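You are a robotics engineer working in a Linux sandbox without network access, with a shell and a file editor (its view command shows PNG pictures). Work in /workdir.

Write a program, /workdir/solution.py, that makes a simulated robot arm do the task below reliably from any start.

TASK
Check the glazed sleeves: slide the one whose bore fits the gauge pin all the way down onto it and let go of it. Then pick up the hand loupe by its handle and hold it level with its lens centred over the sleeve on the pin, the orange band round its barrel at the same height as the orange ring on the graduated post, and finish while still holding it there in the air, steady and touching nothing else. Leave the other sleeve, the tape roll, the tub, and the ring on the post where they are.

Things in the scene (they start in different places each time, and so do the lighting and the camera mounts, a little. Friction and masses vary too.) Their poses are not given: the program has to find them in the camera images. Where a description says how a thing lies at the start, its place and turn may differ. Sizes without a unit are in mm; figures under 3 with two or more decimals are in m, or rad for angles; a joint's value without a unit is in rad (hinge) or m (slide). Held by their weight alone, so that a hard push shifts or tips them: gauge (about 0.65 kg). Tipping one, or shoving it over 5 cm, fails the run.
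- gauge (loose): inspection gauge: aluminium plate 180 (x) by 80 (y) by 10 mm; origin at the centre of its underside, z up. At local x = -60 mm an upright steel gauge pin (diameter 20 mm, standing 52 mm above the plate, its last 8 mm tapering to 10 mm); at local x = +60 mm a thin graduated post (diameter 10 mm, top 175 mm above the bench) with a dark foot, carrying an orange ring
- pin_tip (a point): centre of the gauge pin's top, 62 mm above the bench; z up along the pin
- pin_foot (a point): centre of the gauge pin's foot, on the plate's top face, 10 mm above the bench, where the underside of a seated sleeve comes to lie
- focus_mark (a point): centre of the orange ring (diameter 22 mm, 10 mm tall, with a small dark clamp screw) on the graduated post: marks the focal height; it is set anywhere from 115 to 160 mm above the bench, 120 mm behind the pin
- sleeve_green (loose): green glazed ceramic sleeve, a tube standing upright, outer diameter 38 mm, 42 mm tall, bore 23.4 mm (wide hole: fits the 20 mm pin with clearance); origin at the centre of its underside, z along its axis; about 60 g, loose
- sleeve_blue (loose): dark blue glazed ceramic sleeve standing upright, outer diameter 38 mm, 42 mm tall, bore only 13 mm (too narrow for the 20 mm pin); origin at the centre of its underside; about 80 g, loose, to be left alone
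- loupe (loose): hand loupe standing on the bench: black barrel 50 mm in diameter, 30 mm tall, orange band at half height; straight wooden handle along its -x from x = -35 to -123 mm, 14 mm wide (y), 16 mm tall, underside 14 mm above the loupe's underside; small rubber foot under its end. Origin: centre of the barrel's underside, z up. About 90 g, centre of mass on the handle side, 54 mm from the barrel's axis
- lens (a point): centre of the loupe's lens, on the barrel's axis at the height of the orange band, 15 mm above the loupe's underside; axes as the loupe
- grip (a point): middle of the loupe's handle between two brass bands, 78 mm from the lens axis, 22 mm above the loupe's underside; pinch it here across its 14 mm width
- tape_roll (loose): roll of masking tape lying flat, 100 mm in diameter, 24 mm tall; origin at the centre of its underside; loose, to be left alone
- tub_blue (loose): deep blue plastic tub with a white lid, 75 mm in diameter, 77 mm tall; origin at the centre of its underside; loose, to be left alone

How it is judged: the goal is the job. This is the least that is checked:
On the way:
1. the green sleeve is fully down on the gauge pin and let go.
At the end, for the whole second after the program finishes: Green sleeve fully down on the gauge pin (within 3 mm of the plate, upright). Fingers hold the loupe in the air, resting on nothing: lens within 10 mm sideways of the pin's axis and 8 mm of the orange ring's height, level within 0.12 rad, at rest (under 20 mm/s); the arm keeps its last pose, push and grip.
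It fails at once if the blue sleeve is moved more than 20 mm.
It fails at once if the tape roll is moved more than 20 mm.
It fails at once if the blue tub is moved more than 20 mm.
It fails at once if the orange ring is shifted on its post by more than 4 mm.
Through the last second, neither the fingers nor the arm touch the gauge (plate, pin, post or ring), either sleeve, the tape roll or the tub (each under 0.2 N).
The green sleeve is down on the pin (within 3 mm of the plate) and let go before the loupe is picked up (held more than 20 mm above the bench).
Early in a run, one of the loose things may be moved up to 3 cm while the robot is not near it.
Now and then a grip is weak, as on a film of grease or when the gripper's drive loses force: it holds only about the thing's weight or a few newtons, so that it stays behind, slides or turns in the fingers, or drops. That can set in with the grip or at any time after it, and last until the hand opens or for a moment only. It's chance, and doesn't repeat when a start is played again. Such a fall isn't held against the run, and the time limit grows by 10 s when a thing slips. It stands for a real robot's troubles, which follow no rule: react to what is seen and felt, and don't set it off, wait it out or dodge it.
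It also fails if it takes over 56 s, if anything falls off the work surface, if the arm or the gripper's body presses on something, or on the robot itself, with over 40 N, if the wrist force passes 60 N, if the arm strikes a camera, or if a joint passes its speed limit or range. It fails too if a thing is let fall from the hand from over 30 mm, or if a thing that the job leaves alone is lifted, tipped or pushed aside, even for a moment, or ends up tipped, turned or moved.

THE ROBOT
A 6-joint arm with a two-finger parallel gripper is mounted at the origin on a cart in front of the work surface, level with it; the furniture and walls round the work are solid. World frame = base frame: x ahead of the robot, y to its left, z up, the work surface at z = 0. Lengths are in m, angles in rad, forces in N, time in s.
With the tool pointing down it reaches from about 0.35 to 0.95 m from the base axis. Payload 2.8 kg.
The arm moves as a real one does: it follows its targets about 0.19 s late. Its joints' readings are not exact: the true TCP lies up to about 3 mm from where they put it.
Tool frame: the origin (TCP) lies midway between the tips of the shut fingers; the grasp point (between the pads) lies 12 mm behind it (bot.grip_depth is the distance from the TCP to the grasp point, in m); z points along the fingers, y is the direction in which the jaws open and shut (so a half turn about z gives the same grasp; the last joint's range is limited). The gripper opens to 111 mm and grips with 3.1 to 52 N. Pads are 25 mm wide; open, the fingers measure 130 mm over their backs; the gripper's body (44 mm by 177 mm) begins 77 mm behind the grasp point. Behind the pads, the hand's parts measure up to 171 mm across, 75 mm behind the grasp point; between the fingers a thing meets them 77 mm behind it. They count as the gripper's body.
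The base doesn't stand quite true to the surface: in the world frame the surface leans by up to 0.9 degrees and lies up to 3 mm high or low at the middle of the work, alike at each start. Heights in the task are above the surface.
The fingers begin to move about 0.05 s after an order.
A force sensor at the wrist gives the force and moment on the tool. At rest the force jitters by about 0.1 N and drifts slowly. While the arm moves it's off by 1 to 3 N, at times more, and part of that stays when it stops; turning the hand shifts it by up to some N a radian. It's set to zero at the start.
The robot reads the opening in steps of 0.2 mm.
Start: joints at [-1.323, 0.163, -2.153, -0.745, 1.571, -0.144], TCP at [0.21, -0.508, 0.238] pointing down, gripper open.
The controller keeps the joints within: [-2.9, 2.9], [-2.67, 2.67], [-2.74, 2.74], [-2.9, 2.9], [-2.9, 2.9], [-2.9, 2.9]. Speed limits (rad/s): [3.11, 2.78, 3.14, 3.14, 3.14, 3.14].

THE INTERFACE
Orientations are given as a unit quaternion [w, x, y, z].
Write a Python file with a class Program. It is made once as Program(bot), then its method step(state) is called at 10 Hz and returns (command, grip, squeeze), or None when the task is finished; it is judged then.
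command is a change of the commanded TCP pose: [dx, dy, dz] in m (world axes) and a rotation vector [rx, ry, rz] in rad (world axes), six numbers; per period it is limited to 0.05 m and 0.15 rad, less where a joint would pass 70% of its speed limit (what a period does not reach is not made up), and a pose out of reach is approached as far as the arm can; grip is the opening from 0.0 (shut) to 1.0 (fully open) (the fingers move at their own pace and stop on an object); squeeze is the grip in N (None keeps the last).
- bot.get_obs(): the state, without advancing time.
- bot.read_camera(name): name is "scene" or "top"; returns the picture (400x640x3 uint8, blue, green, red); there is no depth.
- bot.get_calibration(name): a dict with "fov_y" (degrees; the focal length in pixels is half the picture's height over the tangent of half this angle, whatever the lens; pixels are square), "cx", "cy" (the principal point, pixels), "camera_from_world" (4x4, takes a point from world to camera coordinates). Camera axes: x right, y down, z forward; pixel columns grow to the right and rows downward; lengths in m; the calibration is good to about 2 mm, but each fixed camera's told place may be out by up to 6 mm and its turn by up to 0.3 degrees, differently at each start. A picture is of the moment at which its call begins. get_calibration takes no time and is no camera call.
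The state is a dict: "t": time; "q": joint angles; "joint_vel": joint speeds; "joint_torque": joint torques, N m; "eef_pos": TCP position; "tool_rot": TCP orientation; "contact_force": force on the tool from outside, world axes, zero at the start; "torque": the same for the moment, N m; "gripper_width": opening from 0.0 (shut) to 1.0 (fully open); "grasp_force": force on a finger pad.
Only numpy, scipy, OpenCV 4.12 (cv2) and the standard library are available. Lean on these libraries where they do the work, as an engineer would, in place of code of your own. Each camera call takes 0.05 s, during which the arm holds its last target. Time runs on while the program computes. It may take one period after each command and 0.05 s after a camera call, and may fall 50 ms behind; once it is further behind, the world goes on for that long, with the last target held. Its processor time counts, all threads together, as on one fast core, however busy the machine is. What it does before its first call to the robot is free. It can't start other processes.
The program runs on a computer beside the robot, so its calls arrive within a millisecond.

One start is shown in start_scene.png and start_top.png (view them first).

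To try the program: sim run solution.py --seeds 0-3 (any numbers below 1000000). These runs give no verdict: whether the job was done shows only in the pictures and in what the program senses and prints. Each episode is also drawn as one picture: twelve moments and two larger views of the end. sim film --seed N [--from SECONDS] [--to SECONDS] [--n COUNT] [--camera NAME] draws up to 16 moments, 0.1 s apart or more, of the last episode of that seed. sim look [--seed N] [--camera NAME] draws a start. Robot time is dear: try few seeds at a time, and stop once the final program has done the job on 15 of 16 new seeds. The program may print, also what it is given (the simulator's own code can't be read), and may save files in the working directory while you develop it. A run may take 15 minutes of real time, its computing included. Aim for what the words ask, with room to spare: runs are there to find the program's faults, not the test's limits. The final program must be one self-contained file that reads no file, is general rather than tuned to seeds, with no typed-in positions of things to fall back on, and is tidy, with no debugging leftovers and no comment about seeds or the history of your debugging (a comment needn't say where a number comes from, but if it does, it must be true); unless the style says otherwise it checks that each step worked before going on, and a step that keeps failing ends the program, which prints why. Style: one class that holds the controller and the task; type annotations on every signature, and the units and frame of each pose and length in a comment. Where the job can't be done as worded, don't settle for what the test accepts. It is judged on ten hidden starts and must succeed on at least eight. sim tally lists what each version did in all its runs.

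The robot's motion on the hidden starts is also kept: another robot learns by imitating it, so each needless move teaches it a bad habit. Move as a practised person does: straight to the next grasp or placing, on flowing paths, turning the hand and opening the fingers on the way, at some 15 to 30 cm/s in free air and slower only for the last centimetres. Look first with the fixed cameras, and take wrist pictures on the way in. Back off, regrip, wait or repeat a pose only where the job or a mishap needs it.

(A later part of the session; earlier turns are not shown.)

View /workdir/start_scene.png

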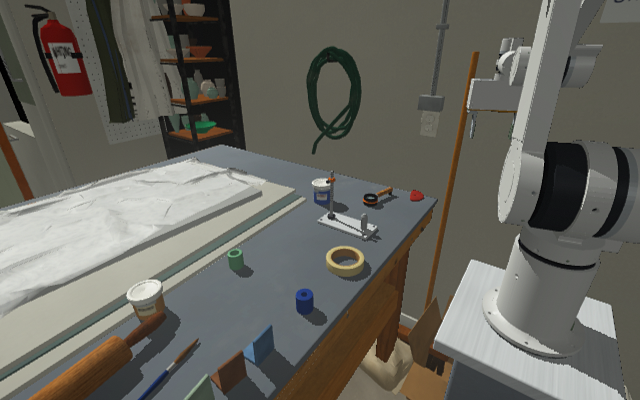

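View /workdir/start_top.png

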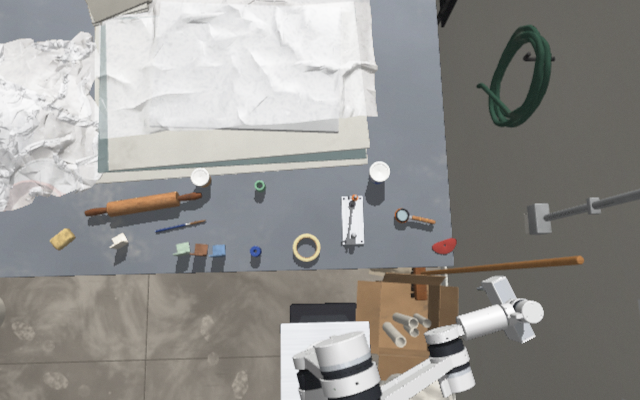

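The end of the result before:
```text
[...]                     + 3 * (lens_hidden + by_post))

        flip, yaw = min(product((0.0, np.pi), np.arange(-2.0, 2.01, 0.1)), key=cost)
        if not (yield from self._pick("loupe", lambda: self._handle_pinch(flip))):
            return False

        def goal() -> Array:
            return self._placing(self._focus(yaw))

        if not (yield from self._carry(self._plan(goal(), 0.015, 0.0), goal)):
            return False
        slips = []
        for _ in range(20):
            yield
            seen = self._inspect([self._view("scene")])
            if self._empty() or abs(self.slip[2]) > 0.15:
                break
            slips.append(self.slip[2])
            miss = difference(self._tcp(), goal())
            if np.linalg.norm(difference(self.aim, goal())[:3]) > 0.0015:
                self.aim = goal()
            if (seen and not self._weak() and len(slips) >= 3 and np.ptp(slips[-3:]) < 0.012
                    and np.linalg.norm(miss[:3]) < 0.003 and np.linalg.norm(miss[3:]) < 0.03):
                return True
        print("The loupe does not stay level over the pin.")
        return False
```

```bash
cd /workdir && cat final1.log final2.log; ls pics | head -50; sed -n 312,560p solution.py
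```

```bash
cd /workdir && sed -n 560,785p solution.py
```

```bash
cd /workdir && python3 - <<'E'
import cv2, numpy as np
T=[]
for s in (704,711,715,703,713,702):
    im=cv2.imread(f'data/ends_{s}.png'); w=im.shape[1]//2
    a,b=im[:,:w],im[:,w:]
    c=lambda x:cv2.resize(x[170:310,60:330],None,fx=2,fy=2,interpolation=cv2.INTER_CUBIC)
    t=np.hstack([c(a),c(b),np.clip(c(cv2.absdiff(a,b)).astype(int)*3,0,255).astype(np.uint8)])
    cv2.putText(t,str(s),(4,18),0,0.6,(0,0,255),2)
    T.append(t)
cv2.imwrite('d2.png',np.vstack(T))
E
```

View /workdir/d2.png

```text
seed 700: ran (22.84 s, 0.44 s of it while the program computed)
  peaks (forces smoothed over 0.04 s; joint_speed as a share of its limit): {'wrist_N': 9.56, 'joint_speed': 0.31}
  printed:
    The grip on the loupe has slipped or weakened.
    The sleeve is seated and the loupe is held 156 mm above the bench.
seed 701: ran (15.72 s, 0.22 s of it while the program computed)
  peaks (forces smoothed over 0.04 s; joint_speed as a share of its limit): {'wrist_N': 9.28, 'joint_speed': 0.51}
  printed:
    The sleeve is seated and the loupe is held 156 mm above the bench.
seed 702: ran (16.12 s, 0.22 s of it while the program computed)
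  peaks (forces smoothed over 0.04 s; joint_speed as a share of its limit): {'wrist_N': 9.23, 'joint_speed': 0.34}
  printed:
    The sleeve is seated and the loupe is held 140 mm above the bench.
seed 703: ran (17.13 s, 0.23 s of it while the program computed)
  peaks (forces smoothed over 0.04 s; joint_speed as a share of its limit): {'wrist_N': 8.8, 'joint_speed': 0.33}
  printed:
    The sleeve is seated and the loupe is held 138 mm above the bench.
seed 704: ran (18.35 s, 0.25 s of it while the program computed)
  peaks (forces smoothed over 0.04 s; joint_speed as a share of its limit): {'wrist_N': 8.71, 'joint_speed': 0.34}
  printed:
    The sleeve is seated and the loupe is held 135 mm above the bench.
seed 705: ran (17.07 s, 0.28 s of it while the program computed)
  peaks (forces smoothed over 0.04 s; joint_speed as a share of its limit): {'wrist_N': 9.86, 'joint_speed': 0.2}
  printed:
    The sleeve is seated and the loupe is held 144 mm above the bench.
seed 706: ran (15.55 s, 0.3 s of it while the program computed)
  peaks (forces smoothed over 0.04 s; joint_speed as a share of its limit): {'wrist_N': 9.21, 'joint_speed': 0.28}
  printed:
    The sleeve is seated and the loupe is held 158 mm above the bench.
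seed 707: ran (18.92 s, 0.52 s of it while the program computed)
  peaks (forces smoothed over 0.04 s; joint_speed as a share of its limit): {'wrist_N': 10.17, 'joint_speed': 0.23}
  printed:
    The grip on the loupe has slipped or weakened.
    The sleeve is seated and the loupe is held 158 mm above the bench.
seed 700 drawn, picture: /workdir/pics/film_89_700.png
seed 701 drawn, picture: /workdir/pics/film_89_701.png
seed 702 drawn, picture: /workdir/pics/film_89_702.png
seed 703 drawn, picture: /workdir/pics/film_89_703.png
seed 704 drawn, picture: /workdir/pics/film_89_704.png
seed 705 drawn, picture: /workdir/pics/film_89_705.png
seed 706 drawn, picture: /workdir/pics/film_89_706.png
seed 707 drawn, picture: /workdir/pics/film_89_707.png
8 run
seed 708: ran (15.68 s, 0.33 s of it while the program computed)
  peaks (forces smoothed over 0.04 s; joint_speed as a share of its limit): {'wrist_N': 6.02, 'joint_speed': 0.31}
  printed:
    The sleeve is seated and the loupe is held 127 mm above the bench.
seed 709: ran (16.67 s, 0.22 s of it while the program computed)
  peaks (forces smoothed over 0.04 s; joint_speed as a share of its limit): {'wrist_N': 7.97, 'joint_speed': 0.34}
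  printed:
    The sleeve is seated and the loupe is held 153 mm above the bench.
seed 710: ran (15.33 s, 0.28 s of it while the program computed)
  peaks (forces smoothed over 0.04 s; joint_speed as a share of its limit): {'wrist_N': 9.21, 'joint_speed': 0.27}
  printed:
    The sleeve is seated and the loupe is held 158 mm above the bench.
seed 711: ran (17.04 s, 0.24 s of it while the program computed)
  peaks (forces smoothed over 0.04 s; joint_speed as a share of its limit): {'wrist_N': 10.53, 'joint_speed': 0.41}
  printed:
    The sleeve is seated and the loupe is held 124 mm above the bench.
seed 712: ran (15.76 s, 0.21 s of it while the program computed)
  peaks (forces smoothed over 0.04 s; joint_speed as a share of its limit): {'wrist_N': 9.25, 'joint_speed': 0.47}
  printed:
    The sleeve is seated and the loupe is held 143 mm above the bench.
seed 713: ran (16.47 s, 0.32 s of it while the program computed)
  peaks (forces smoothed over 0.04 s; joint_speed as a share of its limit): {'wrist_N': 8.49, 'joint_speed': 0.31}
  printed:
    The sleeve is seated and the loupe is held 140 mm above the bench.
seed 714: ran (17.07 s, 0.37 s of it while the program computed)
  peaks (forces smoothed over 0.04 s; joint_speed as a share of its limit): {'wrist_N': 8.0, 'joint_speed': 0.47}
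  printed:
    The sleeve is seated and the loupe is held 129 mm above the bench.
seed 715: ran (17.6 s, 0.3 s of it while the program computed)
  peaks (forces smoothed over 0.04 s; joint_speed as a share of its limit): {'wrist_N': 4.46, 'joint_speed': 0.36}
  printed:
    The sleeve is seated and the loupe is held 116 mm above the bench.
seed 708 drawn, picture: /workdir/pics/film_97_708.png
seed 709 drawn, picture: /workdir/pics/film_97_709.png
seed 710 drawn, picture: /workdir/pics/film_97_710.png
seed 711 drawn, picture: /workdir/pics/film_97_711.png
seed 712 drawn, picture: /workdir/pics/film_97_712.png
seed 713 drawn, picture: /workdir/pics/film_97_713.png
seed 714 drawn, picture: /workdir/pics/film_97_714.png
seed 715 drawn, picture: /workdir/pics/film_97_715.png
8 run
film_13_0.png
film_14_0.png
film_15_0.png
film_19_1.png
film_19_2.png
film_19_3.png
film_19_4.png
film_25_10.png
film_25_5.png
film_25_6.png
film_25_7.png
film_25_8.png
film_25_9.png
film_26_3.png
film_27_4.png
film_28_6.png
film_30_10.png
film_30_11.png
film_31_6.png
film_32_7.png
film_33_10.png
film_34_3.png
film_59_10.png
film_60_101.png
film_62_111.png
film_62_112.png
film_63_103.png
film_65_8.png
film_65_9.png
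film_66_112.png
film_74_500.png
film_74_501.png
film_74_502.png
film_74_503.png
film_74_504.png
film_74_505.png
film_74_506.png
film_74_507.png
film_75_506.png
film_76_506.png
film_77_506.png
film_79_8.png
film_79_9.png
film_80_506.png
film_81_2.png
film_89_700.png
film_89_701.png
film_89_702.png
film_89_703.png
film_89_704.png
            change = -np.linalg.solve(weighted @ slope + np.diag(spread ** -2.0),
                                      weighted @ miss + (params - start) / spread ** 2)
        params += change
    return params, float(match(views, name, place(params))[0])


def locate(views: list[View], name: str, guesses: Sequence[Vector], reach: float,
           rest: Array = np.eye(4)) -> tuple[Array, float]:
    """World pose and match of a thing within `reach` (m) of a guess (x, y, yaw).

    `rest` is its pose in the frame that `on_bench` gives for its place."""
    if len(guesses) == 0:
        return np.eye(4), 0.0
    shifts = grid(reach, 0.003)
    scores = np.array([match(views, name, on_bench(*guess) @ rest, shifts) for guess in guesses])
    guess, shift = np.unravel_index(scores.argmax(), scores.shape)
    params, score = refine(views, name, lambda p: on_bench(*p) @ rest, guesses[guess] + shifts[shift],
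                           (0.01, 0.01, 0.2 if shows_turn(name, rest) else 1e-6))
    return on_bench(*params) @ rest, score


def blobs(view: View, mask: Array, height: float, area: tuple[int, int]) -> Iterator[tuple[Array, float]]:
    """World centre (m) and long axis (rad) of each patch in reach whose area (pixels) suits."""
    _, labels, stats, centres = cv2.connectedComponentsWithStats(mask.astype(np.uint8))
    for label, (x, y, width, rows, size) in enumerate(stats):
        if not area[0] <= size <= area[1]:
            continue
        centre = unproject(view, centres[label], height)
        if centre[0] > 0.25 and np.hypot(*centre[:2]) < 0.9:
            v, u = np.nonzero(labels[y:y + rows, x:x + width] == label)
            axis = np.linalg.eigh(np.cov(u, v))[1][:, 1]
            yield centre, heading(unproject(view, centres[label] + axis, height) - centre)


def candidates(top: View, name: str) -> list[Vector]:
    """Rough places (x, y in m, yaw; world) where the top picture may show a thing."""
    tone = top["tones"]
    if name == "loupe":
        wood = cv2.morphologyEx(np.uint8(tone["orange"] > 0.8), cv2.MORPH_OPEN, np.ones((2, 2)))
        return [(*(centre[:2] - LOUPE_GRIP[0] * np.array([np.cos(yaw), np.sin(yaw)])), yaw)
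                for centre, axis in blobs(top, wood, 0.026, (50, 170)) for yaw in (axis, axis + np.pi)]
    if name == "gauge":  # an orange spot with a bright strip leading away from it
        yaws = np.arange(0, 2 * np.pi, 0.04)
        strip = np.array(list(product((-0.04, -0.06, -0.08, -0.1, -0.14), (-0.05, -0.03, 0.03, 0.05), (0.01,))))
        fan = np.array([apply(pose(turn=yaw * UP), strip) for yaw in yaws])
        found = []
        for centre, _ in blobs(top, tone["orange"] > 1, 0.14, (5, 50)):
            light = sample(tone["light"], project(top, fan + (*centre[:2], bench_z(centre))))
            yaw = yaws[(light @ np.sign(0.04 - np.abs(strip[:, 1]))).argmax()]
            found.append((*(centre[:2] - POST[0] * np.array([np.cos(yaw), np.sin(yaw)])), yaw))
        return found
    if name == "tub":
        disc = cv2.getStructuringElement(cv2.MORPH_ELLIPSE, (13, 13))
        peaks = cv2.morphologyEx(tone["light"], cv2.MORPH_TOPHAT, np.ones((27, 27)))
        patches = blobs(top, cv2.morphologyEx(np.uint8(peaks > 0.6), cv2.MORPH_OPEN, disc), 0.077, (220, 480))
    elif name == "tape":
        patches = blobs(top, (tone["yellow"] > 0.8) & (tone["orange"] < 1), 0.024, (120, 450))
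    else:
        patches = blobs(top, tone[name] > 0.7, 0.03, (25, 220))
    return [(*centre[:2], 0.0) for centre, _ in patches]


def clutter(top: View, known: Array) -> Array:
    """Cylinders (x, y, radius, top z; m, world) on whatever is neither bare bench nor in `known`."""
    spots = np.mgrid[0.36:0.8:0.01, -0.6:0.6:0.01, 0.02:1].reshape(3, -1).T
    pixels = project(top, spots)[None]
    odd = np.zeros(len(spots), bool)
    for tone, excess in (("green", 0.6), ("blue", 0.25), ("orange", 0.6), ("light", 0.6)):
        values = sample(top["tones"][tone], pixels)[0]
        odd |= values > np.median(values) + excess
    apart = (np.linalg.norm(spots[:, None, :2] - known[:, :2], axis=2) > known[:, 2] + 0.022).all(axis=1)
    return np.array([(x, y, 0.006, CLUTTER_HEIGHT) for x, y, _ in spots[odd & apart]]).reshape(-1, 4)


def reconcile(views: list[View], sightings: list[dict[str, Array]]) -> list[Array]:
    """Camera-from-world poses, near the told ones, at which both cameras' sightings agree."""
    marks = [(name, point) for name, point in LANDMARKS if all(name in seen for seen in sightings)]
    points = [np.array([apply(seen[name], point) for name, point in marks]) for seen in sightings]
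    pixels = [project(view, p) for view, p in zip(views, points)]
    heights = np.array([point[2] for _, point in marks])
    spread = np.tile([0.003] * 3 + [0.0026] * 3, 2)  # m and rad, of each camera's told pose

    def extrinsics(x: Array) -> list[Array]:
        return [pose(c[:3], c[3:]) @ view["extrinsic"] for c, view in zip(x[:12].reshape(2, 6), views)]

    def misses(x: Array) -> Array:
        xy = x[12:].reshape(-1, 2)
        world = np.column_stack([xy, bench_z(xy) + heights])
        return np.concatenate([x[:12] / spread] + [
            (project({**view, "extrinsic": extrinsic}, world) - seen).ravel() / 0.2
            for view, extrinsic, seen in zip(views, extrinsics(x), pixels)])

    start = np.concatenate([np.zeros(12), points[0][:, :2].ravel()])
    return extrinsics(least_squares(misses, start, loss="soft_l1", f_scale=2, x_scale=0.01, max_nfev=15).x)


# ---------------------------------------------------------------- paths

def gaps(points: Array, bulk: Array) -> Array:
    """Least distance (m) from a cloud of world points to each cylinder (x, y, radius, top z)."""
    cloud = points.reshape(-1, 1, 3)
    aside = np.hypot(cloud[..., 0] - bulk[:, 0], cloud[..., 1] - bulk[:, 1]) - bulk[:, 2]
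    return np.maximum(aside, cloud[..., 2] - bulk[:, 3]).min(axis=0)


def arch(start: Array, end: Array, level: float, landing: bool, squareness: int) -> Array:
    """Points (m, base) of a curve that rises to about z = `level`; if `landing`, it ends going down.

    The greater `squareness`, the more steeply it climbs and descends."""
    span = np.linalg.norm((end - start)[:2])
    lead = min(0.03, 0.3 * span)
    first = np.append(start[:2], max(level, start[2] + lead * (start[2] < end[2] + 0.1)))
    last = np.append(end[:2], max(level, end[2] + lead * landing))
    middle = (first + last) / 2
    nearest = min(INNER_REACH, np.hypot(*start[:2]) - 0.002, np.hypot(*end[:2]) - 0.002)
    while True:
        controls = np.array([start, *[first] * squareness, middle, *[last] * squareness, end])
        curve = BPoly(controls[:, None], [0, 1])(np.linspace(0, 1, ARCH_POINTS))
        if np.hypot(*curve[:, :2].T).min() >= nearest:
            return curve
        middle[:2] *= 1.04


def timing(points: Array, limits: Array) -> Array:
    """Time (s) from each point (m) of a path to the next, within speed limits (m/s) and gentle accelerations."""
    steps = np.diff(points, axis=0)
    lengths = np.linalg.norm(steps, axis=1) + 1e-7
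    bends = np.linalg.norm(np.diff(steps / lengths[:, None], axis=0), axis=1) / lengths[1:]
    speed = np.minimum(limits, np.pad(np.sqrt(0.7 / (bends + 1e-6)).clip(0.05), 1, constant_values=CRUISE))
    for i, length in enumerate(lengths):
        speed[i + 1] = min(speed[i + 1], np.sqrt(speed[i] ** 2 + 2 * 0.55 * length))
    for i in reversed(range(len(lengths))):
        speed[i] = min(speed[i], np.sqrt(speed[i + 1] ** 2 + 2 * 0.3 * lengths[i]))
    return 2 * lengths / (speed[:-1] + speed[1:])


class Program:
    """Controller and task. The task is a generator that sets the hand's aim once a period."""

    def __init__(self, bot: Any) -> None:
        cv2.setNumThreads(1)
        self.bot = bot
        self.script = self._task()
        self.state: dict[str, Any] = {}
        self.aim = np.eye(4)          # TCP pose wanted now, base
        self.sent = np.eye(4)         # TCP pose last commanded, base
        self.history: list[Array] = []  # time and commanded position (m, base) of past periods
        self.nudge = np.zeros(3)      # sideways correction to the aim (m, base)
        self.touching = False         # whether contact, not joint friction, may hold the hand off its aim
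        self.opening = STROKE         # m
        self.squeeze = 20.0           # N
        self.extrinsics: dict[str, Array] = {}  # corrected camera-from-world poses
        self.offset = np.zeros(3)     # world minus base (m)
        self.things: dict[str, Array] = {}  # world poses of the things on the bench
        self.clutter = np.zeros((0, 4))     # cylinders round everything else there, as in `_bulk`
        self.ring_height = 0.0        # m above the bench
        self.load = ""                # name of the thing in the fingers
        self.grasp = np.eye(4)        # its pose in the tool frame at the grasp, were the offset zero
        self.grasp_axes = np.eye(3)   # tool axes at the grasp, base
        self.slip = np.zeros(3)       # its slide along tool x and z (m) and turn about y (rad)

    # ------------------------------------------------------------ controller

    def step(self, state: dict[str, Any]) -> tuple[Array, float, float] | None:
        self.state = state
        if not self.history:
            self.aim = self.sent = self._tcp()
            self.history.append(np.append(state["t"], self.sent[:3, 3]))
        try:
            next(self.script)
        except StopIteration:
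            return None
        except RuntimeError as reason:
            print(f"Giving up: {reason}")
            return None
        past = np.array(self.history)
        due = np.array([np.interp(state["t"] - LAG, past[:, 0], column) for column in past[:, 1:].T])
        if not self.touching:  # make up for joint friction, once the hand no longer moves sideways
            upright = np.linalg.norm((self.aim[:3, 3] + self.nudge - due)[:2]) < 0.004
            drag = capped((state["eef_pos"] - due) * (1, 1, 0), 0.006) * upright
            self.nudge += 0.7 * (-0.5 * drag - self.nudge)
        change = difference(self.sent, pose(self.nudge) @ self.aim)
        command = np.concatenate([capped(change[:3], 0.045), capped(change[3:], 0.14)])
        now, before = self.bot.get_obs()["t"], self.sent[:3, 3]
        self.sent = displaced(self.sent, command)
        ramp = [np.append(now, before), np.append(now + 0.99 * PERIOD, self.sent[:3, 3])]
        self.history = self.history[-12:] + ramp
        return command, self.opening / STROKE, self.squeeze

    def _tcp(self) -> Array:
        """Measured TCP pose, base."""
        turn = Rotation.from_quat(self.state["tool_rot"], scalar_first=True).as_rotvec()
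        return pose(self.state["eef_pos"], turn)

    def _width(self) -> float:
        """Measured opening (m)."""
        return self.state["gripper_width"] * STROKE

    def _bulk(self, skip: str = "") -> Array:
        """Cylinders (x, y, radius, top z; m, world) round the things on the bench."""
        return np.array([(*apply(frame, (x, 0, 0))[:2], radius, frame[2, 3] + height)
                         for name, frame in self.things.items() if name not in (skip, self.load)
                         for x, radius, height in BULK[name]])

    def _plan(self, goal: Array, rise: float, drop: float, end_speed: float = 0.0, doubt: float = 0.0,
              opening: float | None = None) -> Path:
        """A short, clear path to a TCP pose (base), leaving by `rise` and arriving by `drop` (m)
        straight up and down, at `end_speed` (m/s); things may stand `doubt` (m) off their places.
        `opening` (m) is that of the jaws on the way, if it is to change."""
        start = self.aim
        turn = difference(start, goal)[3:]
        skin = hand_skin(opening or self.opening)
        if self.load:
            skin = np.vstack([skin, apply(self._held(), SKIN[self.load])])
        bulk = self._bulk() + (0, 0, doubt, 0)

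        def clear_above(tcp: Array, least: float) -> Array:
            """Point (m, base) at least `least` (m) above a TCP pose, and above whatever stands close beside it."""
            beside = bulk[np.linalg.norm(bulk[:, :2] - tcp[:2, 3], axis=1) > 0.03]
            for height in least + np.arange(0, 0.09 if least else 0.01, 0.01):
                if gaps(apply(tcp, skin) + self.offset + height * UP, beside).min() > ROOM:
                    break
            return tcp[:3, 3] + height * UP

        first, last = clear_above(start, rise), clear_above(goal, drop)
        share = np.interp(np.linspace(0, 1, ARCH_POINTS), (0.05, 0.9), (0, 1))  # of the turn, done so far
        share = share ** 2 * (3 - 2 * share)
        axes = Rotation.from_rotvec(np.outer(share, turn)).as_matrix() @ start[:3, :3]
        turned = np.einsum("nij,kj->nki", axes, skin) + self.offset
        needed = np.minimum(gaps(turned[[0, -1]] + np.array([[first], [last]]), bulk) - 0.002, MARGIN)

        def lowest(squareness: int) -> Array:
            for level in np.arange(min(first[2], last[2]), 0.36, 0.015):
                trial = arch(first, last, level, drop > 0, squareness)
                if (gaps(turned[::2] + trial[::2, None], bulk) >= needed).all():
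                    break
            return trial

        curve = min(lowest(1), lowest(3), key=lambda trial: np.linalg.norm(np.diff(trial, axis=0), axis=1).sum())
        points = np.vstack([np.linspace(start[:3, 3], first, 8, endpoint=False), curve,
                            np.linspace(last, goal[:3, 3], 13)[1:]])
        share = np.pad(share, (8, 12), mode="edge")
        along = np.append(0, np.cumsum(np.linalg.norm(np.diff(points, axis=0), axis=1)))
        turning = share * np.linalg.norm(turn * (1.7, 1.7, 1)) / TURN_RATE  # s; leaning swings the whole arm
        limits = np.minimum(CRUISE, np.gradient(along) / (np.gradient(turning) + 1e-9) + 1e-3)
        limits = np.minimum(limits, 0.045 + 2.5 * (along[-1] - along))
        limits[[0, -1]] = 0, end_speed
        changes = np.column_stack([points - start[:3, 3], np.outer(share, turn)])
        spans = np.maximum(timing(points, limits), 0.9 * np.diff(turning))
```

```text
        spans = np.maximum(timing(points, limits), 0.9 * np.diff(turning))
        return {"start": start, "goal": goal, "times": np.append(0, np.cumsum(spans)), "changes": changes}

    def _follow(self, path: Path, goal: Callable[[], Array]) -> Iterator[float]:
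        """Advance the aim along a path, bending it to the latest goal (base); yields the time left (s)."""
        clock, last, trim = 0.0, self.bot.get_obs()["t"] - PERIOD, np.zeros(6)
        while True:
            now = self.bot.get_obs()["t"]
            clock, last = clock + np.clip(now - last, PERIOD, 1.3 * PERIOD), now
            left = path["times"][-1] - clock
            error = difference(path["goal"], goal()) - trim
            gain = 0.5 if left > 0 else 1.0
            trim += np.concatenate([capped(gain * error[:3], 0.008), capped(gain * error[3:], 0.06)])
            change = np.array([np.interp(clock, path["times"], column) for column in path["changes"].T])
            self.aim = displaced(displaced(path["start"], change), trim)
            yield left
            if left <= 0 and np.linalg.norm(error[:3]) < 0.008 and np.linalg.norm(error[3:]) < 0.06:
                return

    # ------------------------------------------------------------ looking

    def _view(self, name: str) -> View:
        """Take a picture, noting what the hand and arm hide."""
        self.state = self.bot.get_obs()
        picture, told = self.bot.read_camera(name), self.bot.get_calibration(name)
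        tcp = pose(self.offset) @ self._tcp()
        pad = pose((0, self._width() / 2, 0))
        arm = pose(tcp[:3, 3], (self.state["q"][0] + np.pi) * UP)
        screens = [(tcp, BODY[2]), (tcp @ pad, FINGER[2]), (tcp @ pose(turn=np.pi * UP) @ pad, FINGER[2]),
                   *((arm, faces) for _, _, faces in ARM)]
        return {"name": name, "tones": tones(picture), "screens": screens, "tcp": self._tcp(),
                "extrinsic": self.extrinsics.get(name, np.array(told["camera_from_world"])),
                "focal": picture.shape[0] / 2 / np.tan(np.radians(told["fov_y"]) / 2),
                "centre": np.array([told["cx"], told["cy"]])}

    def _survey(self) -> bool:
        """Find every thing and the ring's height, and bring the two cameras into agreement."""
        self.extrinsics = {}
        top, scene = self._view("top"), self._view("scene")
        above, aside = {}, {}
        for name in BULK:
            frame, score = locate([top], name, candidates(top, name), 0.009)
            if score > 0.5:
                above[name] = frame
                frame, score = locate([scene], name, [resting(frame)[0]], 0.03)
                if score > 0.5:
                    aside[name] = frame
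        if not {"green", "gauge", "loupe"} <= above.keys() or "gauge" not in aside:
            return False
        top["extrinsic"], scene["extrinsic"] = reconcile([top, scene], [above, aside])
        self.extrinsics = {"top": top["extrinsic"], "scene": scene["extrinsic"]}
        self.things = {name: locate([top], name, [resting(frame)[0]], 0.021)[0] for name, frame in above.items()}
        self.clutter = clutter(top, self._bulk())
        post = self.things["gauge"] @ pose(POST)
        heights = np.arange(0.105, 0.17, 0.002)
        height = heights[match([scene], "ring", post, np.outer(heights, UP)).argmax()]
        ring, score = refine([scene], "ring", lambda p: post @ pose(p), height * UP, (0.001, 0.001, 0.01))
        self.ring_height = ring[2]
        return score > 0.4

    def _update(self, views: list[View], *names: str, slack: float = 0.003) -> bool:
        """Follow things that have moved by more than `slack` (m) on the bench; True if any has."""
        moved = False
        for name in self.things.keys() & names:
            old = self.things[name]
            # From the side, a shadow blends the plate's top with its edge.
            usable = [view for view in views if name != "gauge" or view["name"] == "top"]
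            place, rest = resting(old)
            spread = (0.003, 0.003, 0.03 if shows_turn(name, old) else 1e-6)
            params, score = refine(usable, name, lambda p: on_bench(*p) @ rest, place, spread)
            new = on_bench(*params) @ rest
            # A plate moved lengthwise still matches well where it was.
            sure, gain = (0.93, 0.04) if name == "gauge" else (0.7, 0.15)
            if score < sure:
                turns = np.linspace(-0.3, 0.3, 5) if shows_turn(name, old) else (0,)
                other, better = locate(usable, name, [place + turn * UP for turn in turns], 0.036, rest)
                if better > score + gain:
                    new, score = other, better
            change = difference(old, new)
            if score > 0.5 and np.linalg.norm(change[:3]) + 0.03 * abs(change[5]) > slack:
                self.things[name], moved = new, True
        return moved

    def _held(self, offset: Array | None = None, slip: Array | None = None) -> Array:
        """Pose of the load in the tool frame: as it stood when grasped, centred by the jaws, then slipped."""
        offset, slip = (self.offset if offset is None else offset), (self.slip if slip is None else slip)
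        held = pose(-offset @ self.grasp_axes) @ self.grasp
        held[1, 3] = 0
        pads = np.array([0, 0, -self.bot.grip_depth])
        return pose(pads + (slip[0], 0, slip[1]), (0, slip[2], 0)) @ pose(-pads) @ held

    def _inspect(self, views: list[View]) -> bool:
        """Measure where the load sits in the fingers; False if it is not seen there."""
        tcp = views[0]["tcp"]

        def place(params: Array) -> Array:
            offset = np.append(params[:2], 0)
            return pose(offset) @ tcp @ self._held(offset, params[2:])

        sleeve = self.load == "green"
        start = np.concatenate([self.offset[:2], self.slip])
        give = (0.002, 0.005) if sleeve else (0.0004, 0.05)  # a sleeve slides, a loupe turns
        params, score = refine(views, self.load, place, start, (0.001, 0.001, 0.0004, *give))
        if score < 0.65:  # search afresh: first upright, and only then turned
            asides = np.arange(-0.008, 0.009, 0.002) if sleeve else (0.0,)
            moves = np.array(list(product(asides, np.arange(-0.01, 0.036, 0.002))))  # m, along tool y and z
            for turns in ((0.0,), np.arange(-0.6, 0.61, 0.2) if sleeve else np.arange(-1.5, 1.51, 0.1)):
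                scores = np.array([match(views, self.load, place(np.append(start[:3], (0, turn))),
                                         moves @ tcp[:3, 1:3].T) for turn in turns])
                turn, move = np.unravel_index(scores.argmax(), scores.shape)
                guess = (*(start[:2] + moves[move, 0] * tcp[:2, 1]), start[2], moves[move, 1], turns[turn])
                other, better = refine(views, self.load, place, guess, (0.001, 0.001, 0.0004, *give))
                if better > max(0.55, score + 0.15):
                    params, score = other, better
        if score > 0.4:
            self.offset, self.slip = np.append(params[:2], 0), params[2:]
        return score > 0.4

    # ------------------------------------------------------------ hand

    def _over(self, pads: Array) -> Array:
        """TCP pose (base) that puts the pads at a world pose."""
        return pose(-self.offset) @ pads @ pose(self.bot.grip_depth * UP)

    def _rooms(self, tcp: Array, opening: float, skip: str) -> Array:
        """Gaps (m) between the hand at a TCP pose (base), `opening` (m) wide, and each thing but one."""
        sweep = 0.08 + 0.15 * np.hypot(*tcp[:2, 2])  # m: a leaning hand is low over more of the bench
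        nearby = self.clutter[np.linalg.norm(self.clutter[:, :2] - tcp[:2, 3], axis=1) < sweep]
        skin = apply(tcp, hand_skin(opening)) + self.offset
        return np.append(gaps(skin, self._bulk(skip)), gaps(skin, nearby).min(initial=1.0))

    def _awkwardness(self, tcp: Array, previous: Array, opening: float, skip: str) -> float:
        """Cost of a TCP pose (base): turning to it, coming near other things, straining the last joint."""
        rooms = self._rooms(tcp, opening, skip)
        now, there = self._tcp(), heading(previous[:, 0])
        turn = wrap(heading(tcp[:, 0]) - there)
        joint = (self.state["q"][5] + heading(tcp[:, 3]) - heading(now[:, 3])
                 - wrap(there - heading(now[:, 0])) - turn)
        cramps = np.append(0.032 - rooms, INNER_REACH + 0.015 - np.hypot(*tcp[:2, 3])).clip(0)
        return 0.3 * abs(turn) + np.sum((cramps / 0.012) ** 2) + 100 * (abs(joint) > 2.6)

    def _off_view(self, tcp: Array) -> float:
        """Angle (rad, 0 to pi) seen from above between the tool's x axis and the way to the scene camera."""
        eye = np.linalg.inv(self.extrinsics["scene"])[:3, 3]
        return abs(wrap(heading(tcp[:, 0]) - heading(eye - tcp[:3, 3])))

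    def _sleeve_pinch(self, frame: Array) -> Array:
        """Pads' pose on a sleeve standing at a world pose (its frame): clear, and leaving it in sight."""
        def cost(pads: Array) -> float:
            tcp = self._over(frame @ pads)
            return (self._awkwardness(tcp, self.aim, PINCH["green"][0] + JAW_ROOMS[0], "green")
                    + 2 * np.sin(self._off_view(tcp)) ** 2)

        return min((pinch(SLEEVE_GRIP, yaw) for yaw in np.arange(-np.pi, np.pi, 0.08)), key=cost)

    def _handle_pinch(self, flip: float) -> Array:
        """Pads' pose on the loupe (its frame): at its grip, or as near along the handle as there is room."""
        def room(pads: Array) -> float:
            tcp = self._over(self.things["loupe"] @ pads)
            return min(ROOM, self._rooms(tcp, PINCH["loupe"][0] + JAW_ROOMS[1], "loupe").min())

        shifts = (0.0, 0.01, -0.01, 0.02, -0.02, 0.028, -0.028)  # m, towards the lens
        return max((pinch(LOUPE_GRIP + (shift, 0, 0), flip) for shift in shifts), key=room)

    def _jaws(self, name: str, tcp: Array) -> float:
        """Opening (m) for grasping a thing at a TCP pose (base): narrower where others stand close."""
        openings = [PINCH[name][0] + room for room in JAW_ROOMS]
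        return max(openings, key=lambda opening: min(ROOM, self._rooms(tcp, opening, name).min()))

    def _settle(self, tolerance: float) -> Steps:
        """Wait until the TCP is within `tolerance` (m) of its aim."""
        for _ in range(15):
            if np.linalg.norm(self.state["eef_pos"] - self.aim[:3, 3]) < tolerance:
                return
            yield
        self.sent = self._tcp()  # the arm has dropped part of a command: count on from where it is

    def _pick(self, name: str, choose: Callable[[], Array], doubt: float = 0.0) -> Steps:
        """Go to a thing and shut the fingers on it; True if they hold it firmly.

        `choose` gives the pads' pose in the thing's frame, and is asked again if things move."""
        pads = choose()

        def goal() -> Array:
            return self._over(self.things[name] @ pads)

        width, self.squeeze = PINCH[name]
        way = difference(self.aim, goal())
        in_line = np.linalg.norm(way[:2]) < 0.012 and np.linalg.norm(way[3:]) < 0.3
        astride = not in_line and gaps(self.aim[:3, 3] + self.offset, self._bulk()).min() < 0.01
        rise = 0.04 if astride else 0.0
        clear_z = self.aim[2, 3] + rise
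        looks = [] if in_line else [1.3, 0.75]  # s before arriving
        path = self._plan(goal(), rise, 0.0 if in_line else 0.028, doubt=doubt, opening=self._jaws(name, goal()))
        for left in self._follow(path, goal):
            if not astride or self.state["eef_pos"][2] > clear_z - 0.005 or left < 0.6:
                self.opening = self._jaws(name, goal())
            yield
            if self._blocked():
                return False
            if looks and left < looks[0]:
                looks.pop(0)
                views = [self._view("scene")]
                if self._update(views, name):
                    self._update([self._view("top")], name, slack=0.0)
                    pads = choose()
                if name == "green" and self._update(views, "blue", "tape", slack=0.008):
                    pads = choose()
        yield from self._settle(0.008)
        self.opening = 0.0
        yield
        self._update([self._view("scene"), self._view("top")], *(self.things.keys() - {name}))
        for _ in range(6):
            yield
            if not self._weak() or self._width() < width - 0.005:
                break
        if abs(self._width() - width) > 0.004 or self._weak():
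            print(f"No firm hold on the {TITLES[name]}.")
            return False
        tcp = self._tcp()
        self.grasp = np.linalg.inv(pads)  # the jaws square the thing up about the point they pinch
        self.grasp[:3, 3] += apply(np.linalg.inv(tcp) @ self.things[name], pads[:3, 3])
        self.load, self.grasp_axes, self.slip = name, tcp[:3, :3], np.zeros(3)
        return True

    def _blocked(self) -> bool:
```

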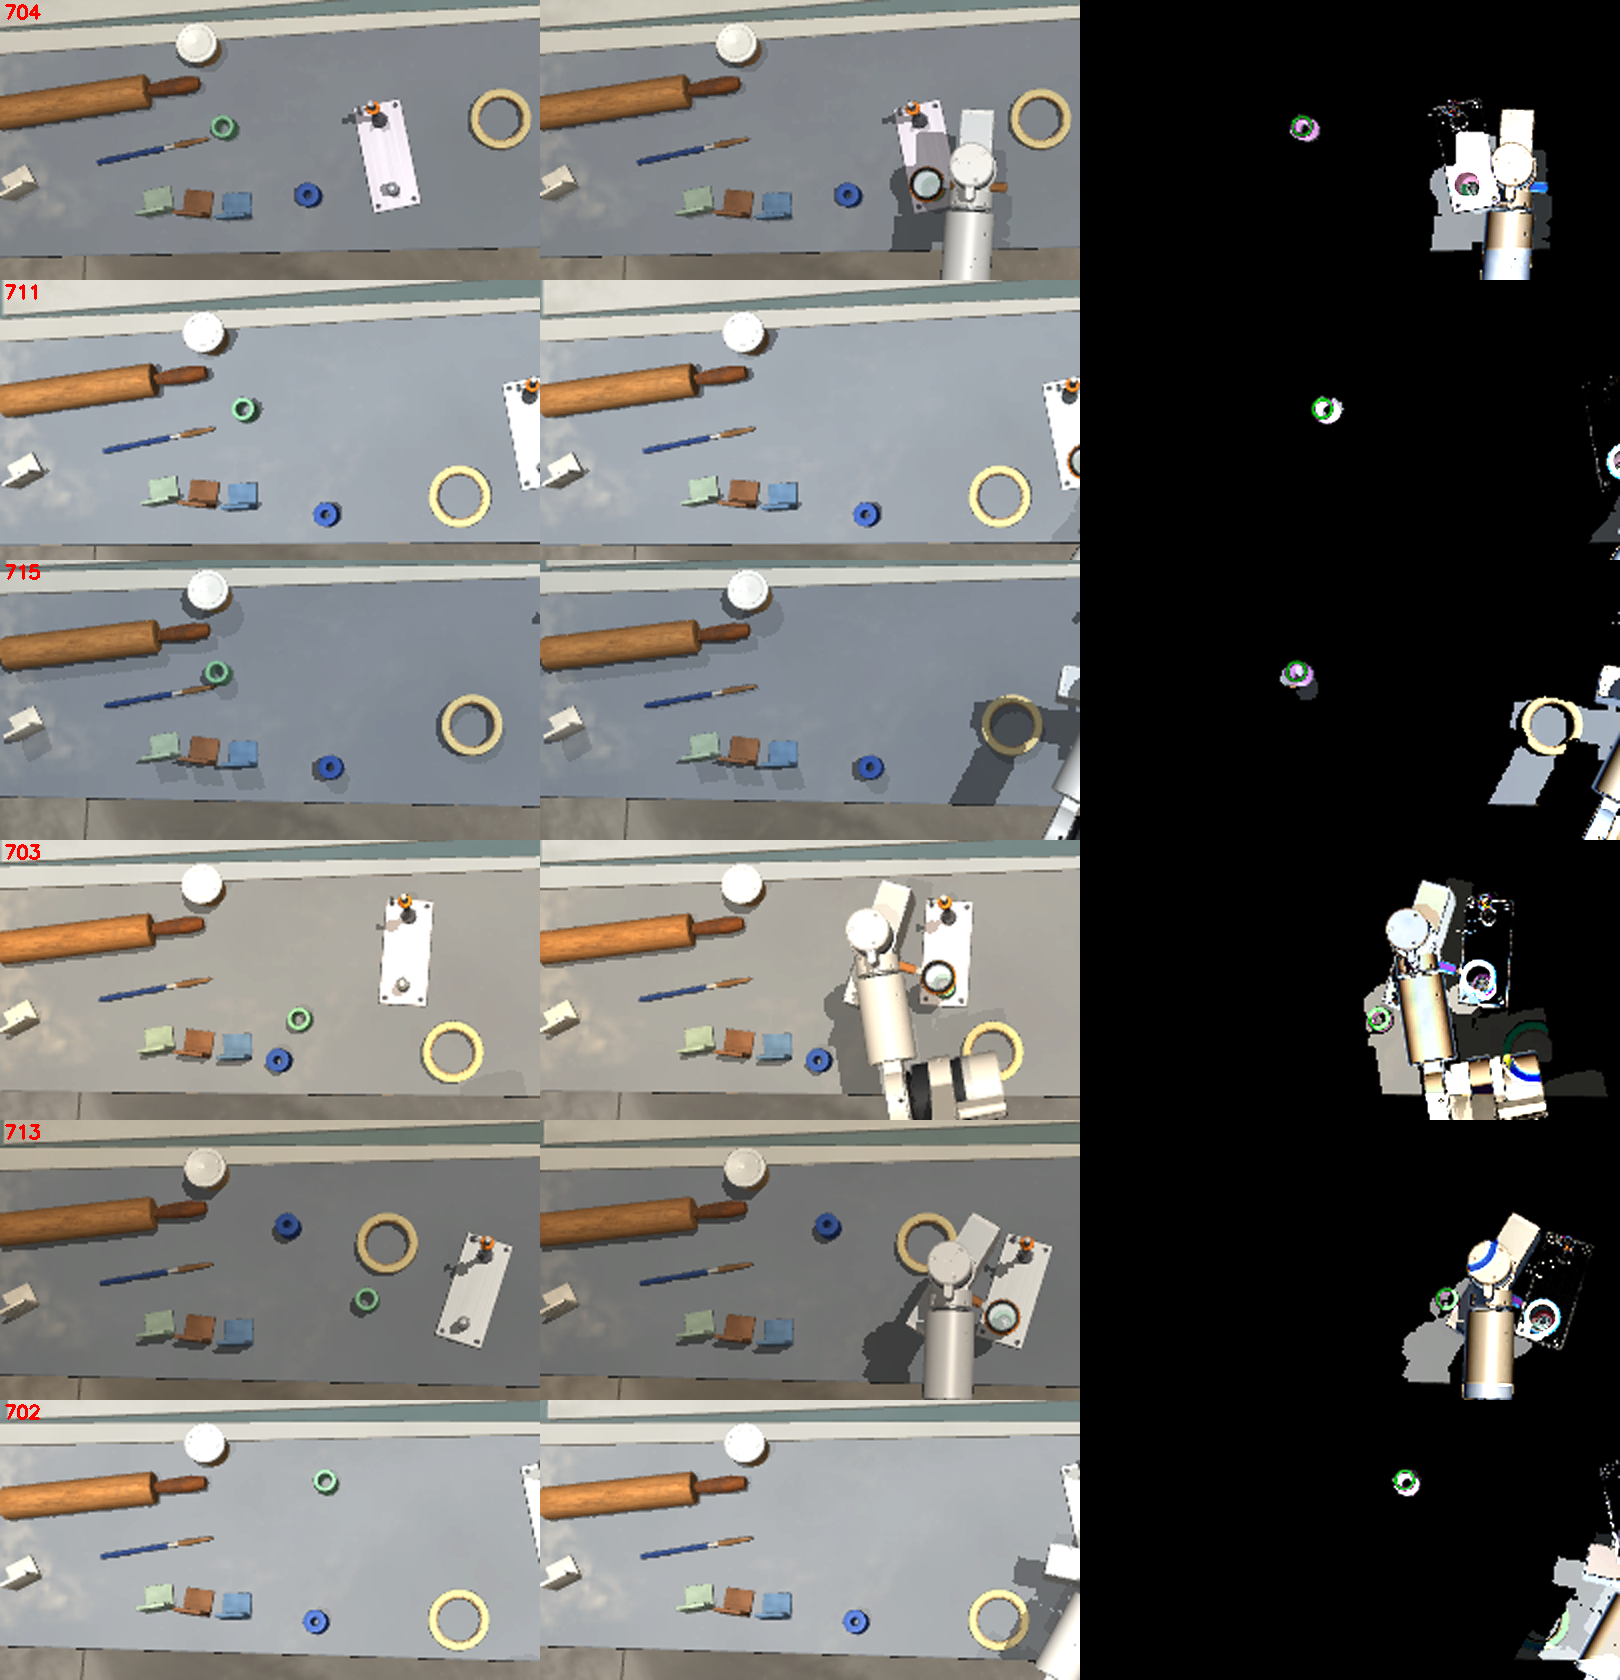

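```bash
cd /workdir && sim tally solution.py; sim film --help; cat films.txt | head -20; cat show.py | head -40; python3 -c "
import cv2
print(cv2.imread('pics/film_89_700.png').shape)"
```

View /workdir/pics/film_89_700.png

```text
versions 1-11: 56 runs
version 12, dev.py: 1 runs, on seeds 10; peak wrist force 43 N, highest fall 7 mm, largest shift of a thing to be left alone 0 mm
version 13, dev.py: 1 runs, on seeds 3; peak wrist force 5 N, highest fall 2 mm, largest shift of a thing to be left alone 0 mm
version 14, dev.py: 1 runs, on seeds 10; peak wrist force 2 N, highest fall 2 mm, largest shift of a thing to be left alone 0 mm
version 15, dev.py: 4 runs, on seeds 101,103,111-112; peak wrist force 10 N, highest fall 0 mm, largest shift of a thing to be left alone 3 mm
version 16, dev.py: 3 runs, on seeds 8-9,112; peak wrist force 10 N, highest fall 0 mm, largest shift of a thing to be left alone 2 mm
version 17, solution.py: 8 runs, on seeds 500-507; peak wrist force 22 N, highest fall 1 mm, largest shift of a thing to be left alone 6 mm
version 18, dev.py: 1 runs, on seeds 506; peak wrist force 22 N, highest fall 1 mm, largest shift of a thing to be left alone 8 mm
version 19, dev.py: 1 runs, on seeds 506; peak wrist force 6 N, highest fall 0 mm, largest shift of a thing to be left alone 3 mm
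version 20, dev.py: 3 runs, on seeds 8-9,506; peak wrist force 10 N, highest fall 0 mm, largest shift of a thing to be left alone 2 mm
version 21, dev.py: 1 runs, on seeds 506; peak wrist force 8 N, highest fall 0 mm, largest shift of a thing to be left alone 0 mm
version 22, dev.py: 1 runs, on seeds 2; peak wrist force 8 N, highest fall 0 mm, largest shift of a thing to be left alone 0 mm
version 23, solution.py as it stands: 16 runs, on seeds 700-715; peak wrist force 10 N, highest fall 0 mm, largest shift of a thing to be left alone 6 mm
usage: sim film [-h] [--seed SEED] [--from START] [--to STOP] [--n N]
                [--camera CAMERA]

options:
  -h, --help       show this help message and exit
  --seed SEED
  --from START
  --to STOP
  --n N
  --camera CAMERA
/workdir/pics/film_89_700.png
/workdir/pics/film_89_701.png
/workdir/pics/film_89_702.png
/workdir/pics/film_89_703.png
/workdir/pics/film_89_704.png
/workdir/pics/film_89_705.png
/workdir/pics/film_89_706.png
/workdir/pics/film_89_707.png
/workdir/pics/film_97_708.png
/workdir/pics/film_97_709.png
/workdir/pics/film_97_710.png
/workdir/pics/film_97_711.png
/workdir/pics/film_97_712.png
/workdir/pics/film_97_713.png
/workdir/pics/film_97_714.png
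/workdir/pics/film_97_715.png
import pickle,sys,glob,numpy as np,cv2,solution as S
f=glob.glob(f'data/run_*{sys.argv[1]}.pkl')[0];D=pickle.load(open(f,'rb'));a,b=float(sys.argv[2]),float(sys.argv[3]);names=sys.argv[4].split(',')
print('\n'.join(e for e in D['EV'] if a<=float(e.split()[0])<=b));T=[]
for v in D['P']:
    dr=[d for d in v['draw'] if d[0] in names]
    if not(a<=v['t']<=b and dr): continue
    c=(S.project(v,dr[0][1][:3,3]+(0,0,.03)).astype(int)-(55,50)).clip(0,(530,300))
    im=cv2.resize(v['pic'][c[1]:c[1]+100,c[0]:c[0]+110],None,fx=4,fy=4,interpolation=cv2.INTER_CUBIC)
    for n,fr in dr:
        for t,p,_ in S.outline(v,n,fr):
            for q in S.project(v,S.apply(fr,p)): cv2.circle(im,tuple(((q-c+.5)*4).astype(int)),1,(255,0,255),-1)
    cv2.putText(im,'%.2f'%v['t'],(5,20),0,.6,(0,0,255),2);T.append(im)
if len(T)>16:T=[T[int(i)] for i in np.linspace(0,len(T)-1,16)]
while len(T)%4:T.append(T[0]*0)
cv2.imwrite('b.png',np.vstack([np.hstack(T[i:i+4]) for i in range(0,len(T),4)]))
(1125, 1200, 3)
```

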